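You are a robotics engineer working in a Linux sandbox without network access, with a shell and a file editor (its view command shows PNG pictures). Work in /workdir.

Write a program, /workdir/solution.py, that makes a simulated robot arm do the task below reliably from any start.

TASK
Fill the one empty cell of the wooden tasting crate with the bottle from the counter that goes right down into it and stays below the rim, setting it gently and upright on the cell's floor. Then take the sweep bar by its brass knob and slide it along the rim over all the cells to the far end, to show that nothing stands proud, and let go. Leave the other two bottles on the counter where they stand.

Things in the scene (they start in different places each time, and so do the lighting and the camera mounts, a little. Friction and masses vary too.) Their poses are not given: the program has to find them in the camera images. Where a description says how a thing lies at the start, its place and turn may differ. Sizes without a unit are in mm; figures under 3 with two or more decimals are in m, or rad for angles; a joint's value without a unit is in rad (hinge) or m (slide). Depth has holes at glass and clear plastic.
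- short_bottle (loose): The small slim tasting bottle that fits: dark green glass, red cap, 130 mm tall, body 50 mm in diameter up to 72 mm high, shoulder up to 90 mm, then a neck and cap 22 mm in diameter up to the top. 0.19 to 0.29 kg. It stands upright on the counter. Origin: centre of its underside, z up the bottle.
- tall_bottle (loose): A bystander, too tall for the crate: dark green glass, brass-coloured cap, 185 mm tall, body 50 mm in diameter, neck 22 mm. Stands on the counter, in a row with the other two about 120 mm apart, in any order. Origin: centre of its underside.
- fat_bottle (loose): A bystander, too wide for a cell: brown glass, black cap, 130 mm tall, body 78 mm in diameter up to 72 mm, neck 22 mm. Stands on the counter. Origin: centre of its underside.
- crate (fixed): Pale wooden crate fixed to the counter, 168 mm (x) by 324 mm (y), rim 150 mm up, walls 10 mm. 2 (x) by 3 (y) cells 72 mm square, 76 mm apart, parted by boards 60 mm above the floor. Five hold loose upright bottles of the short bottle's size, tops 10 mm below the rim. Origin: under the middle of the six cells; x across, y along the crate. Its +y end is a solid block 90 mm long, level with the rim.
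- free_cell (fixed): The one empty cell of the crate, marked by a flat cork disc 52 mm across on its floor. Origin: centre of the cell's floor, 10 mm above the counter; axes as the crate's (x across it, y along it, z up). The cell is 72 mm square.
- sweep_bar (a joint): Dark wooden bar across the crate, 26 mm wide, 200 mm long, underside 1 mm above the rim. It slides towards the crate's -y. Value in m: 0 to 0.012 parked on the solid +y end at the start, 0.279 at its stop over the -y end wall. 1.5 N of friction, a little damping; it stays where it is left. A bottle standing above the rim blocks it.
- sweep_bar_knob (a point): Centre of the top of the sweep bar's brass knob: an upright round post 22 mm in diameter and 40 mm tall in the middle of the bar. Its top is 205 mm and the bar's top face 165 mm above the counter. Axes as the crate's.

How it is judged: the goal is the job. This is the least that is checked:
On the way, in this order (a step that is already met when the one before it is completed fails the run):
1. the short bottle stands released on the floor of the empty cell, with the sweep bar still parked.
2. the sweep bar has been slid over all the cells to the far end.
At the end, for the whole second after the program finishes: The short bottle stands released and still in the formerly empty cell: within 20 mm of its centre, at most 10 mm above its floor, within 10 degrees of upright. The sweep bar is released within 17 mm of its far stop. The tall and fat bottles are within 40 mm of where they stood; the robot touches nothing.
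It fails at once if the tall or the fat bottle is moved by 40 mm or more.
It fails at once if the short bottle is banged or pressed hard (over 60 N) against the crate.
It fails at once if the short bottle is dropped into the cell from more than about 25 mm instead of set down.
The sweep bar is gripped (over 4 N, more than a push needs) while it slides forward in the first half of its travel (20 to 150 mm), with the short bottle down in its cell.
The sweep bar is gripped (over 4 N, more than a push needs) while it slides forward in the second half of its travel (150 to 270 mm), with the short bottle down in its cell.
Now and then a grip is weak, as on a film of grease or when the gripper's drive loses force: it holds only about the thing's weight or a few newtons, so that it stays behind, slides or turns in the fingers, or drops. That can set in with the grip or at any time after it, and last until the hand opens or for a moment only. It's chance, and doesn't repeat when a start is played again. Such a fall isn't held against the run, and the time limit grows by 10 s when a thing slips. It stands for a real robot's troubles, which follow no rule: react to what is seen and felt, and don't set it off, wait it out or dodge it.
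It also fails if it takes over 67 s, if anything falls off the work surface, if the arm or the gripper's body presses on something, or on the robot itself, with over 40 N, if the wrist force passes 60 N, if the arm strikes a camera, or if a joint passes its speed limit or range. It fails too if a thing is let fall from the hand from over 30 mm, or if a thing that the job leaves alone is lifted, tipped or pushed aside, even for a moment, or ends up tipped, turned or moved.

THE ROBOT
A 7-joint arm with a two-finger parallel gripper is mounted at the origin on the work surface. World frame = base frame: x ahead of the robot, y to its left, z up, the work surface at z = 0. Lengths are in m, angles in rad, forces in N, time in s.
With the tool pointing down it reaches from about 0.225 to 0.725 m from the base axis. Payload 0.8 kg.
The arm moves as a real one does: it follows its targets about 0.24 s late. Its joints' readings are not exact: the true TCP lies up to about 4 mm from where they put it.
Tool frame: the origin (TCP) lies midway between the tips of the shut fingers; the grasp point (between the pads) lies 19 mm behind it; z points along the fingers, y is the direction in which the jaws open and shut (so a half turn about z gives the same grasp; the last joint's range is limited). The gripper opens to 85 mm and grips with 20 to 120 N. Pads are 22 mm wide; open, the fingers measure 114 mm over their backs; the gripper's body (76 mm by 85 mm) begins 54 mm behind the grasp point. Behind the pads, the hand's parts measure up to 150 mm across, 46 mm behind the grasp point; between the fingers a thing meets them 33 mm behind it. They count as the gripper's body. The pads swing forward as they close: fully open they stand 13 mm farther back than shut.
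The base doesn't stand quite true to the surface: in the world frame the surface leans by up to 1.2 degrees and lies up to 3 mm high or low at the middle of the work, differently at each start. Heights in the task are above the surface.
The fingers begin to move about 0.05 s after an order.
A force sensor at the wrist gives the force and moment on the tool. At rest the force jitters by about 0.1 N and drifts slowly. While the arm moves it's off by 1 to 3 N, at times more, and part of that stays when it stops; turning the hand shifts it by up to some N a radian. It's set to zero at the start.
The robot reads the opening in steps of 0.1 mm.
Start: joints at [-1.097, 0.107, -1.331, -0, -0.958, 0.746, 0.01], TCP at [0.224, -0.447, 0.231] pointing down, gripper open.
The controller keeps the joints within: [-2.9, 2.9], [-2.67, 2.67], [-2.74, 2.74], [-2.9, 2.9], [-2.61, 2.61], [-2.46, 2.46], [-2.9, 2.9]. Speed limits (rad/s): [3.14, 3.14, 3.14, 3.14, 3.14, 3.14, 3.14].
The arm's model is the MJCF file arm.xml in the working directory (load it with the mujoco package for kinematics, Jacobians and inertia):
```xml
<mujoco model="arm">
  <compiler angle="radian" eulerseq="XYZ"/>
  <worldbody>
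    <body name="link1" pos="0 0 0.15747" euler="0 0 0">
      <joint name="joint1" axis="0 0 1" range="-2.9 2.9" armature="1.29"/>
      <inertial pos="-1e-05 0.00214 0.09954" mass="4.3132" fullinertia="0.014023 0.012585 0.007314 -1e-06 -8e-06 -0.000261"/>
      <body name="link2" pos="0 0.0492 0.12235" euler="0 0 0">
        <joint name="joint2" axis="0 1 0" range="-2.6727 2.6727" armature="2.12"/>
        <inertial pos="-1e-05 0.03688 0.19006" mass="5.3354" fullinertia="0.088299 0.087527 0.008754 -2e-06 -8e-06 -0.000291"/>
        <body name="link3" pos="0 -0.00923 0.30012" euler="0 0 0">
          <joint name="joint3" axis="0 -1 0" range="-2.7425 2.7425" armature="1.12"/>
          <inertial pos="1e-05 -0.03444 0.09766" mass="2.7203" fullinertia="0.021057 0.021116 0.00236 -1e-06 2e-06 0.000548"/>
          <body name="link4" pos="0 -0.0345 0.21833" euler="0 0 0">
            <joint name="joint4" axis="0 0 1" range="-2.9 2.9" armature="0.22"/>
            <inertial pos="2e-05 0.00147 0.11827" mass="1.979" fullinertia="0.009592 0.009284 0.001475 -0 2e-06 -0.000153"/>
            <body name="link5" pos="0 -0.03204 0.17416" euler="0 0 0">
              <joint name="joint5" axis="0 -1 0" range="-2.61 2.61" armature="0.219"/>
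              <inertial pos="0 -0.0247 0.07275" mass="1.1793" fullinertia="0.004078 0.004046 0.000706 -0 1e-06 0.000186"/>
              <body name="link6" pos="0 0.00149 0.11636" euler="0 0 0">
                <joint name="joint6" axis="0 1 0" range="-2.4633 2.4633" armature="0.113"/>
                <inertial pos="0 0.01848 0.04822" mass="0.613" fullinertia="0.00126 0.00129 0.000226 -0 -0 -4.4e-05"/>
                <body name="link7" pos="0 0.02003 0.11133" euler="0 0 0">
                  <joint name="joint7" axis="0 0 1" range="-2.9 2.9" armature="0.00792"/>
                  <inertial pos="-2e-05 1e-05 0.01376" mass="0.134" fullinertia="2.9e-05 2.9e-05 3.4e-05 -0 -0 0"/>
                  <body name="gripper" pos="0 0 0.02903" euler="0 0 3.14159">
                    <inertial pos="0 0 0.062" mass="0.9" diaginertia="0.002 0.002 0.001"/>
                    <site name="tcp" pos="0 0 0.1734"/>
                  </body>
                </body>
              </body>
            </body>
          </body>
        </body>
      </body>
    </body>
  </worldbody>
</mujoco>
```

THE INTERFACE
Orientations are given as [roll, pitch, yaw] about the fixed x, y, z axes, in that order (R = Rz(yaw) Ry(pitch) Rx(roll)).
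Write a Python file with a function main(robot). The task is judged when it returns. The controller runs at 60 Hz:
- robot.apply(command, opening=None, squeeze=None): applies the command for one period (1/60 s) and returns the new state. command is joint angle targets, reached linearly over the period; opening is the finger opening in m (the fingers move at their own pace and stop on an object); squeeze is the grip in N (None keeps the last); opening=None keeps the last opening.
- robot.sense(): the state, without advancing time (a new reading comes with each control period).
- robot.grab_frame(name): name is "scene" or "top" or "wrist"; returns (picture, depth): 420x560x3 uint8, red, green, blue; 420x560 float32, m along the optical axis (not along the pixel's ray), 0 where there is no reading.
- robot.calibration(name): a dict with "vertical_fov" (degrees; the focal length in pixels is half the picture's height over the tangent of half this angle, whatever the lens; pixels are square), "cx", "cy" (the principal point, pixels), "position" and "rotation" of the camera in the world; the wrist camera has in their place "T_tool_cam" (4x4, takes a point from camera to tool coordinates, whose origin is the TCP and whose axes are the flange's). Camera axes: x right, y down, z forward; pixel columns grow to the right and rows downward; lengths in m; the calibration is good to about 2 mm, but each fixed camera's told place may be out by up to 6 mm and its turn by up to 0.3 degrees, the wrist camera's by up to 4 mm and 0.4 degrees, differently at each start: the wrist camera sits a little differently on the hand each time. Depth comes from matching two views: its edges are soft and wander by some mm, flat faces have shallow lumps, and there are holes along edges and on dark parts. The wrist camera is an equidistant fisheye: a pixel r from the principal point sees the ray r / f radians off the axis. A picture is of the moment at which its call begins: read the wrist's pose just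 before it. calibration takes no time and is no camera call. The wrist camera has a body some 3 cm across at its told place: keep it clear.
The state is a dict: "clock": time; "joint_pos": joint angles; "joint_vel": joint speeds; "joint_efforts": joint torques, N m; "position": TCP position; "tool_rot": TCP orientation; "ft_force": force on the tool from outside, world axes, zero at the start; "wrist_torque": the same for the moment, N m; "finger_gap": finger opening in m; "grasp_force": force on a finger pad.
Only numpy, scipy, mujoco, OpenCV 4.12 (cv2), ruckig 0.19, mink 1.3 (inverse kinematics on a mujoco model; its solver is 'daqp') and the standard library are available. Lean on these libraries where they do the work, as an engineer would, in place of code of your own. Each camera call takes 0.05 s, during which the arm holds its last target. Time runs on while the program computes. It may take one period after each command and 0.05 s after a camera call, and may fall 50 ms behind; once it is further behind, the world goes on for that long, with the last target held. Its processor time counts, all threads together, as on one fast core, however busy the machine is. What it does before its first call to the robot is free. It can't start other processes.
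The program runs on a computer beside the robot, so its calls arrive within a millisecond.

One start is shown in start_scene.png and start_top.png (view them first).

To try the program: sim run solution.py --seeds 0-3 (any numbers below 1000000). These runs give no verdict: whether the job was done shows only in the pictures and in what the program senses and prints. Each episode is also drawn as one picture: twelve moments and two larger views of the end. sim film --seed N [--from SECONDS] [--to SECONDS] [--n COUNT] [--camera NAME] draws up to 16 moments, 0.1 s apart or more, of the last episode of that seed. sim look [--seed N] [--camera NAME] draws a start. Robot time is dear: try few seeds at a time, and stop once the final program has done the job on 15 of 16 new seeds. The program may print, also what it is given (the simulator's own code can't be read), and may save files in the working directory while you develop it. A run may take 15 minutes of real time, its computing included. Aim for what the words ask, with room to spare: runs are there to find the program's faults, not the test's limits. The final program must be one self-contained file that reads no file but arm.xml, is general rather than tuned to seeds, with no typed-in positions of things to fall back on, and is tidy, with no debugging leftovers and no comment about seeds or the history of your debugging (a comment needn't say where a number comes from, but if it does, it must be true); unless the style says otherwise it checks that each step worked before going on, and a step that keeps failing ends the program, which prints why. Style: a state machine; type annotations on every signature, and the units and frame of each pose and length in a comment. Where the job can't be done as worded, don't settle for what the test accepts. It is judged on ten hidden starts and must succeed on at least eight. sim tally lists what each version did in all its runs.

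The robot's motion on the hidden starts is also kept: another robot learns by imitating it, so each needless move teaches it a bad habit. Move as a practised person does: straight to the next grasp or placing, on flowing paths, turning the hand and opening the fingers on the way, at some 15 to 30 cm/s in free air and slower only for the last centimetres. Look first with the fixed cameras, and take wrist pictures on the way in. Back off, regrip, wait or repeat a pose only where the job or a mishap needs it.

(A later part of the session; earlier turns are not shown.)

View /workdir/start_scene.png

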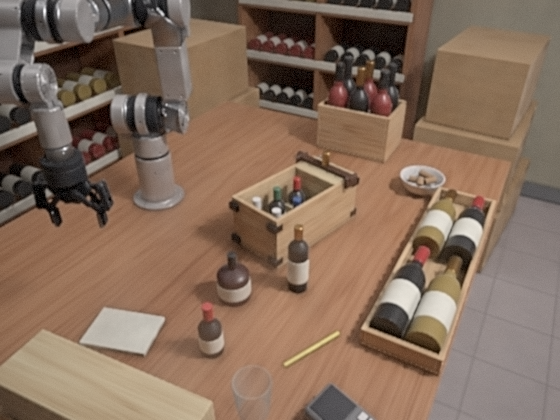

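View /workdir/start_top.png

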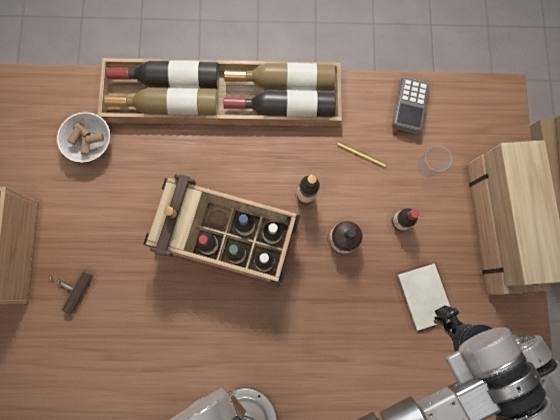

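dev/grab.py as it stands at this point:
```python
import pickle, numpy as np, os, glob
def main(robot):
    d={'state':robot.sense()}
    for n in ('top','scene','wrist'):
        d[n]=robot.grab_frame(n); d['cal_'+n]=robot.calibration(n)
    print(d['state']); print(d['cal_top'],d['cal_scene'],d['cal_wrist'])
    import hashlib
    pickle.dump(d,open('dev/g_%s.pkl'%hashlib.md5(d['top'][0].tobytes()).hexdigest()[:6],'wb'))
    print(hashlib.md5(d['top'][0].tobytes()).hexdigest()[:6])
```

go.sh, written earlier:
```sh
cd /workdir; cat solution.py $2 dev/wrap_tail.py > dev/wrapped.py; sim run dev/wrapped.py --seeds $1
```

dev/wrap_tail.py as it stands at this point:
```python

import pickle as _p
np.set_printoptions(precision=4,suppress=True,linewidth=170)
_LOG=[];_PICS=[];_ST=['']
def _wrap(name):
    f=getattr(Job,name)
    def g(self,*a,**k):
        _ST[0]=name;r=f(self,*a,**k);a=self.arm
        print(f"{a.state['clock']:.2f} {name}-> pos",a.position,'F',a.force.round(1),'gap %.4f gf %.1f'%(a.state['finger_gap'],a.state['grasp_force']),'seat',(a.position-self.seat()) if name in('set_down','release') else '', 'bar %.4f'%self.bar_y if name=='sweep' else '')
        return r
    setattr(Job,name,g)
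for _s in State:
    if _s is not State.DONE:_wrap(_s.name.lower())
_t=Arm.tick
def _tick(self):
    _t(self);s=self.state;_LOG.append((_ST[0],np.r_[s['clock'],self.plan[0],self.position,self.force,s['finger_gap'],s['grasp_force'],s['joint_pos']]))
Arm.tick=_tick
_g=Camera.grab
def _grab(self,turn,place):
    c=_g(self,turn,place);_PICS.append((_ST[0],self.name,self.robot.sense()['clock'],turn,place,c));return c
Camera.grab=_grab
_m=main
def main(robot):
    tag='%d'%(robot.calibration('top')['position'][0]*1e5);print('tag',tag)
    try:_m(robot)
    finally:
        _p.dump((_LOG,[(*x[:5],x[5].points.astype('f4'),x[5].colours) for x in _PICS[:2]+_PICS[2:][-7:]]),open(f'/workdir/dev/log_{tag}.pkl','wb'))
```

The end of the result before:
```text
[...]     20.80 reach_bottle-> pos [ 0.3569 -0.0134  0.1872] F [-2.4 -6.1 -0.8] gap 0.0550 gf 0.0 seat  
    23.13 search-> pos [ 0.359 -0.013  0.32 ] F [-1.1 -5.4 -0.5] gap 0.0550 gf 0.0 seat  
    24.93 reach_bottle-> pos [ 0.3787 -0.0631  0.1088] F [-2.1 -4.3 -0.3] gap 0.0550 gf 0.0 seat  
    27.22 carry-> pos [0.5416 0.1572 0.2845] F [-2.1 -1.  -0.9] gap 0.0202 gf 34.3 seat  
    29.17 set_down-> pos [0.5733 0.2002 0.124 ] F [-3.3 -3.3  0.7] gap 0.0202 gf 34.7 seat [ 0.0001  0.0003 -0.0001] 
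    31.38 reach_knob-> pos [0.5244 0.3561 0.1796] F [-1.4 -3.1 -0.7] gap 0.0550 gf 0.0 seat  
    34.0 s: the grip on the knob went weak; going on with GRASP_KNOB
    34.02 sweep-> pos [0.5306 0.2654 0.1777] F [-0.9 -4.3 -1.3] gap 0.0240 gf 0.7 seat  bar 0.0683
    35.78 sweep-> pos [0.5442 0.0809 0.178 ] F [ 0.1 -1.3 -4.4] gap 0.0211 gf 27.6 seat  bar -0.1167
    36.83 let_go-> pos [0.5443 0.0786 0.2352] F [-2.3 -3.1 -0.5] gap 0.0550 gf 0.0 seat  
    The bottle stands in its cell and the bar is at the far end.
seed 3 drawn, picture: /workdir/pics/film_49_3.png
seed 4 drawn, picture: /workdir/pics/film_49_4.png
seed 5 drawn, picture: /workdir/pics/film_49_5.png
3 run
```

```bash
cd /workdir; sed -n '1,62p;455,620p' solution.py; awk 'length>122' solution.py; python - <<'E'
import ast
t=ast.parse(open('/workdir/solution.py').read())
for n in ast.walk(t):
    if isinstance(n,ast.FunctionDef) and (n.returns is None or any(a.annotation is None for a in n.args.args if a.arg!='self')):print('unannotated',n.name)
E
```

```bash
cd /workdir; sim run solution.py --seeds 100-115
```

```text
"""Put the short bottle into the crate's empty cell, then sweep the bar along the rim.

Units are m, rad, s and N wherever nothing else is said. Frames:
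  world    the robot's base frame.
  counter  the world frame tilted and raised so that z = 0 is the counter's surface.
           Every point and pose is in this frame unless its comment says otherwise.
  crate    origin under the middle of the six cells, x across, y towards the solid end.
  tool     origin at the TCP, z along the fingers, y along the jaws' travel.
A hand pose is [x, y, z, roll, pitch, yaw] of the TCP; roll = pitch = 0 points straight down.
"""
from __future__ import annotations

from dataclasses import dataclass
from enum import Enum, auto
from typing import Any, Callable

import cv2
import mink
import mujoco
import numpy as np
import ruckig
from scipy.optimize import least_squares
from scipy.spatial import KDTree
from scipy.spatial.transform import Rotation

Array = np.ndarray
PathTest = Callable[[Array], Array]  # N hand poses -> N flags "free of obstacles"
DT = 1 / 60  # s, control period
LAG = 0.24  # s by which the arm trails its targets
ROWS, COLUMNS = 420, 560  # pixels

# The things, in m; heights are above the counter, plan positions in the crate frame.
BOTTLE_HEIGHT, BODY_RADIUS, NECK_RADIUS = 0.130, 0.025, 0.011
# The short bottle's section, as (radius, height above its underside).
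OUTLINE = np.array([[0.0, 0.0], [0.025, 0.0], [0.025, 0.072], [0.011, 0.090], [0.011, 0.130], [0.0, 0.130]])
RIM, CELL_FLOOR = 0.150, 0.010
CRATE_HALF = np.array([0.084, 0.162])  # half the outline
CRATE_MIDDLE = np.array([0.0, 0.040])  # middle of the outline
POCKET_HALF = np.array([0.074, 0.112])  # half the opening that holds the cells
CELLS = np.array([[x, y] for x in (-0.038, 0.038) for y in (-0.076, 0.0, 0.076)])
KNOB_TOP = 0.205
BAR_STOP_Y, BAR_TRAVEL = -0.117, 0.279

# The handling.
REACH = (0.22, 0.73)  # m from the base axis
NECK_DEPTH = 0.025  # m of neck between the pads: keeps the knuckles above the rim
END_CELL_SHIFT = 0.003  # m by which the bottle is set away from an end wall, to leave the finger room
KNOB_DEPTH = 0.027  # m of knob between the pads
CLEAR_HEIGHT = 0.228  # m, TCP height at which the empty hand passes over everything
SEARCH_HEIGHT = 0.32  # m, TCP height for seeking and righting a fallen bottle
SIDE_GRIP = 0.016  # m below its top at which a fallen bottle's neck is taken
OPEN_GAP, RELEASE_GAP = 0.055, 0.031  # m; the second fits inside a cell
BOTTLE_SQUEEZE, RIGHTING_SQUEEZE, KNOB_SQUEEZE = 35.0, 70.0, 25.0  # N
TRAVEL_SPEED, VERTICAL_SPEED, SWEEP_SPEED, CREEP_SPEED = 0.27, 0.20, 0.17, 0.010  # m/s
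TURN_SPEED = 1.2  # rad/s
TOUCH_FORCE, JAM_FORCE = 3.5, 14.0  # N
MAX_TRIES = 5


class Failure(Exception):
    """The job cannot go on; the message says why."""

        self.go_to(np.r_[self.goal[:2], z], speed, free)

    def go_over(self, point: Array, yaw: float, free: PathTest | None = None, pitch: float = 0.0) -> None:
        """Adds a level stroke to above `point` (m), turning the hand (rad) on the way."""
        self.shift(np.r_[point[:2], self.goal[2], 0.0, pitch, yaw] - self.goal, TRAVEL_SPEED, free)

    def halt(self) -> None:
        """Drops the plan and brakes smoothly."""
        step = self.plan[min(1, len(self.plan) - 1)] - self.plan[0]
        self.plan = self.plan[0] + np.cumsum(np.r_[0, np.linspace(1, 0, 12)])[:, None] * step

    def stay(self) -> None:
        """Drops the plan and takes back the lead that it had over the hand, as is needed at a contact."""
        self.plan = np.r_[self.position, self.plan[0, 3:]][None]

    def steer(self, joints: mink.Configuration, pose: Array, period: float) -> None:
        """Moves `joints` towards a hand pose, as far as they get in `period` (s)."""
        turn = mink.SO3.from_matrix(self.axes @ rotation(pose[3:]) @ DOWN)
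        self.hand_task.set_target(mink.SE3.from_rotation_and_translation(turn, self.axes @ pose[:3] + self.origin))
        speeds = mink.solve_ik(joints, [self.hand_task, self.elbow_task], period, "daqp", 1e-6, limits=self.limits)
        joints.integrate_inplace(speeds, period)

    def can_follow(self, poses: list[Array]) -> bool:
        """Whether the joints can lead the hand from where it is straight through these poses."""
        joints = mink.Configuration(self.joints.model, self.joints.q)
        for start, end in zip([self.plan[0], *poses], poses):
            for pose in np.linspace(start, end, 25):
                self.steer(joints, pose, 0.1)
                wrist = joints.data.body("link6").xpos  # m, world frame
                if length(self.hand_task.compute_error(joints)[:3]) > 0.006 or length(wrist[:2]) < REACH[0]:
                    return False
        return True

    def tick(self) -> None:
        """Orders the plan's next pose and reads the new state."""
        if len(self.plan) > 1:
            self.plan = self.plan[1:]
        self.steer(self.joints, self.plan[0], DT)
        self.state = self.robot.apply(self.joints.q, self.opening, self.squeeze)

    def run(self, until: Callable[[], bool] = lambda: False, linger: float = 2 * LAG) -> bool:
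        """Plays the plan, then holds for `linger` (s). Returns True as soon as `until` holds."""
        idle = 0.0
        while not until():
            if len(self.plan) == 1:
                if idle >= linger:
                    return False
                idle += DT
            self.tick()
        return True

    def within(self, distance: float) -> bool:
        """Whether the TCP is within `distance` (m) of the plan's end."""
        return bool(length(self.position - self.goal[:3]) < distance)

    def holds(self) -> bool:
        """Whether a 22 mm post is between the pads."""
        return bool(abs(self.state["finger_gap"] - 2 * NECK_RADIUS) < 0.007)

    def firm(self, share: float = 0.6) -> bool:
        """Whether the pads press on a 22 mm post with at least this share of the ordered squeeze."""
        return self.holds() and self.state["grasp_force"] > share * self.squeeze

    def settle(self, drop: float) -> None:
        """Creeps on downwards, by at most `drop` (m), until the held bottle is felt to stand."""
        rest = self.force
        self.shift(np.array([0.0, 0.0, -drop]), CREEP_SPEED)
        self.run(lambda: not self.holds() or self.force[2] - rest[2] > TOUCH_FORCE)
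        self.stay()

    def close_in(self) -> bool:
        """Plays the plan to its end; stops and returns False if the hand lands on something first."""
        rest = self.force
        self.run(lambda: self.within(0.004) or self.force[2] - rest[2] > JAM_FORCE, linger=1.0)
        arrived = self.within(0.004)
        if not arrived:
            self.stay()
        return arrived

    def grip(self, squeeze: float) -> bool:
        """Closes the fingers with `squeeze` (N); True if they press on a 22 mm post."""
        self.opening, self.squeeze = 0.0, squeeze
        return self.run(self.firm, linger=0.6)

    def open_to(self, gap: float) -> bool:
        """Opens the fingers to `gap` (m); True once they are there."""
        self.opening = gap
        return self.run(lambda: self.state["finger_gap"] > gap - 0.002, linger=1.0)


def above_or_over(height: float, column: Array, slack: float) -> PathTest:
    """Frees the poses above `height`, and those within `slack` of the vertical through `column` (m)."""
    return lambda poses: (poses[:, 2] >= height) | (length(poses[:, :2] - column[:2]) < slack)


# ---------------------------------------------------------------- the job

class State(Enum):
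    REACH_BOTTLE = auto()
    GRASP_BOTTLE = auto()
    CARRY = auto()
    SET_DOWN = auto()
    RELEASE = auto()
    REACH_KNOB = auto()
    GRASP_KNOB = auto()
    SWEEP = auto()
    LET_GO = auto()
    DONE = auto()
    # after a mishap
    PUT_BACK = auto()
    FIND_BOTTLE = auto()
    SEARCH = auto()
    STAND_UP = auto()


class Job:
    """One method for each state; it does the step, checks it and returns the next state."""

    def __init__(self, robot: Any, model: mujoco.MjModel) -> None:
        self.wrist, self.top, self.scene = (Camera(robot, name) for name in ("wrist", "top", "scene"))
        views = {camera: camera.grab_world() for camera in (self.top, self.scene)}
        self.planes = {camera: fit_counter(view.points) for camera, view in views.items()}
        self.arm = Arm(robot, model, np.mean(list(self.planes.values()), axis=0))
        self.home = self.arm.goal  # hand pose from which the arm hides nothing
        cloud = self.levelled(self.top, views[self.top])
        self.crate = find_crate(cloud.points)
        self.cell = find_free_cell(cloud.points, self.crate)  # m, crate frame
        self.cap = find_short_bottle(cloud, self.crate)  # m, centre of the standing short bottle's top
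        raised = cloud.points[(cloud.points[:, 2] > 0.008) & (cloud.points[:, 2] < CLEAR_HEIGHT)]
        self.obstacles = raised[(length(raised[:, :2] - self.cap[:2]) > BODY_RADIUS + 0.012)
                                & (length(raised[:, :2] - self.home[:2]) > 0.10)]  # m, all but the bottle and the hand
        red = np.concatenate([cloud.red(), self.levelled(self.scene, views[self.scene]).red()])
        self.other_reds = red[length(red - self.cap) > 0.07]  # m
        self.under_bottle = HeightMap(self.obstacles).grown(BODY_RADIUS + 0.02)
        self.held_cap = np.zeros(3)  # m, the held bottle's top from the TCP, as the wrist camera sees it
        self.held_pitch = 0.0  # rad, the hand's pitch at which the held bottle hangs upright
        self.jaw_bias = 0.0  # m, the tool y at which the wrist camera sees a thing that is centred in the jaws
        self.bar_y = BAR_STOP_Y + BAR_TRAVEL - 0.006  # m, crate frame
        self.fallen: Bottle | None = None

    def run(self) -> None:
        state = State.REACH_BOTTLE
        tries = dict.fromkeys(State, 0)
        while state is not State.DONE:
            tries[state] += 1
            if tries[state] > MAX_TRIES:
                raise Failure(f"{state.name} was tried {MAX_TRIES} times without getting the job done")
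            state = getattr(self, state.name.lower())()

    def mishap(self, reason: str, state: State) -> State:
        print(f"{self.arm.state['clock']:.1f} s: {reason}; going on with {state.name}")
        return state

    # ---- helpers

    def levelled(self, camera: Camera, cloud: Cloud) -> Cloud:
        """A fixed camera's world-frame cloud in the counter frame."""
        axes, origin = counter_frame(self.planes[camera])
        return Cloud((cloud.points - origin) @ axes, cloud.colours)

    def look(self) -> Cloud:
        """A wrist picture."""
        arm, mount = self.arm, self.wrist.calibration["T_tool_cam"]
        arm.state = arm.robot.sense()
        place = mount[:3, 3] - [0.0, self.jaw_bias, 0.0]  # m, tool frame
        return self.wrist.grab(arm.turn @ mount[:3, :3], arm.position + arm.turn @ place)
```

```text
seed 100: ran (14.92 s, 0.15 s of it while the program computed)
  peaks (forces smoothed over 0.04 s; joint_speed as a share of its limit): {'wrist_N': 7.83, 'joint_speed': 0.22}
  printed:
    The bottle stands in its cell and the bar is at the far end.
seed 101: ran (14.45 s, 0.17 s of it while the program computed)
  peaks (forces smoothed over 0.04 s; joint_speed as a share of its limit): {'wrist_N': 5.75, 'joint_speed': 0.2}
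  printed:
    The bottle stands in its cell and the bar is at the far end.
seed 102: ran (1.54 s, 0.14 s of it while the program computed)
  peaks (forces smoothed over 0.04 s; joint_speed as a share of its limit): {'wrist_N': 0.24, 'joint_speed': 0.0}
  printed:
    Stopped: the short bottle is not in view.
seed 103: ran (14.29 s, 0.16 s of it while the program computed)
  peaks (forces smoothed over 0.04 s; joint_speed as a share of its limit): {'wrist_N': 6.05, 'joint_speed': 0.22}
  printed:
    The bottle stands in its cell and the bar is at the far end.
seed 104: ran (14.51 s, 0.16 s of it while the program computed)
  peaks (forces smoothed over 0.04 s; joint_speed as a share of its limit): {'wrist_N': 5.72, 'joint_speed': 0.18}
  printed:
    The bottle stands in its cell and the bar is at the far end.
seed 105: ran (15.58 s, 0.15 s of it while the program computed)
  peaks (forces smoothed over 0.04 s; joint_speed as a share of its limit): {'wrist_N': 6.1, 'joint_speed': 0.16}
  printed:
    7.8 s: the bottle is not standing in the cell; going on with SEARCH
    The bottle stands in its cell and the bar is at the far end.
seed 106: ran (14.44 s, 0.16 s of it while the program computed)
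  peaks (forces smoothed over 0.04 s; joint_speed as a share of its limit): {'wrist_N': 5.81, 'joint_speed': 0.18}
  printed:
    The bottle stands in its cell and the bar is at the far end.
seed 107: ran (14.39 s, 0.16 s of it while the program computed)
  peaks (forces smoothed over 0.04 s; joint_speed as a share of its limit): {'wrist_N': 5.8, 'joint_speed': 0.18}
  printed:
    The bottle stands in its cell and the bar is at the far end.
seed 108: ran (15.57 s, 0.16 s of it while the program computed)
  peaks (forces smoothed over 0.04 s; joint_speed as a share of its limit): {'wrist_N': 6.93, 'joint_speed': 0.17}
  printed:
    7.7 s: the bottle is not standing in the cell; going on with SEARCH
    The bottle stands in its cell and the bar is at the far end.
seed 109: ran (14.57 s, 0.15 s of it while the program computed)
  peaks (forces smoothed over 0.04 s; joint_speed as a share of its limit): {'wrist_N': 5.78, 'joint_speed': 0.2}
  printed:
    The bottle stands in its cell and the bar is at the far end.
seed 110: ran (14.25 s, 0.15 s of it while the program computed)
  peaks (forces smoothed over 0.04 s; joint_speed as a share of its limit): {'wrist_N': 5.74, 'joint_speed': 0.18}
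  printed:
    The bottle stands in its cell and the bar is at the far end.
seed 111: ran (14.55 s, 0.15 s of it while the program computed)
  peaks (forces smoothed over 0.04 s; joint_speed as a share of its limit): {'wrist_N': 5.3, 'joint_speed': 0.27}
  printed:
    The bottle stands in its cell and the bar is at the far end.
seed 112: ran (15.09 s, 0.16 s of it while the program computed)
  peaks (forces smoothed over 0.04 s; joint_speed as a share of its limit): {'wrist_N': 5.04, 'joint_speed': 0.21}
  printed:
    The bottle stands in its cell and the bar is at the far end.
seed 113: ran (14.34 s, 0.16 s of it while the program computed)
  peaks (forces smoothed over 0.04 s; joint_speed as a share of its limit): {'wrist_N': 5.34, 'joint_speed': 0.17}
  printed:
    The bottle stands in its cell and the bar is at the far end.
seed 114: ran (14.66 s, 0.16 s of it while the program computed)
  peaks (forces smoothed over 0.04 s; joint_speed as a share of its limit): {'wrist_N': 6.14, 'joint_speed': 0.16}
  printed:
    The bottle stands in its cell and the bar is at the far end.
seed 115: ran (16.25 s, 0.15 s of it while the program computed)
  peaks (forces smoothed over 0.04 s; joint_speed as a share of its limit): {'wrist_N': 5.45, 'joint_speed': 0.23}
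  printed:
    3.7 s: the grip went weak at the lift; going on with PUT_BACK
    The bottle stands in its cell and the bar is at the far end.
seed 100 drawn, picture: /workdir/pics/film_65_100.png
seed 101 drawn, picture: /workdir/pics/film_65_101.png
seed 103 drawn, picture: /workdir/pics/film_65_103.png
seed 104 drawn, picture: /workdir/pics/film_65_104.png
seed 105 drawn, picture: /workdir/pics/film_65_105.png
seed 106 drawn, picture: /workdir/pics/film_65_106.png
seed 107 drawn, picture: /workdir/pics/film_65_107.png
seed 108 drawn, picture: /workdir/pics/film_65_108.png
seed 109 drawn, picture: /workdir/pics/film_65_109.png
seed 110 drawn, picture: /workdir/pics/film_65_110.png
seed 111 drawn, picture: /workdir/pics/film_65_111.png
seed 112 drawn, picture: /workdir/pics/film_65_112.png
seed 113 drawn, picture: /workdir/pics/film_65_113.png
seed 114 drawn, picture: /workdir/pics/film_65_114.png
seed 115 drawn, picture: /workdir/pics/film_65_115.png
16 run
```

```bash
cd /workdir; sim run dev/grab.py --seeds 102 | tail -2; sed -i 's/_PICS\[2:\]\[-7:\]/_PICS[2:][-8:]/' dev/wrap_tail.py; sh dev/go.sh 105 | grep -e tag -e 's:'; sh dev/go.sh 108| grep -e tag -e 's:'; ls -t dev | head -6
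```

```text
    897032
1 run
    tag 29751
    tag 28602
    7.7 s: the bottle is not standing in the cell; going on with SEARCH
log_28602.pkl
wrapped.py
log_29751.pkl
wrap_tail.py
g_897032.pkl
log_29041.pkl
```

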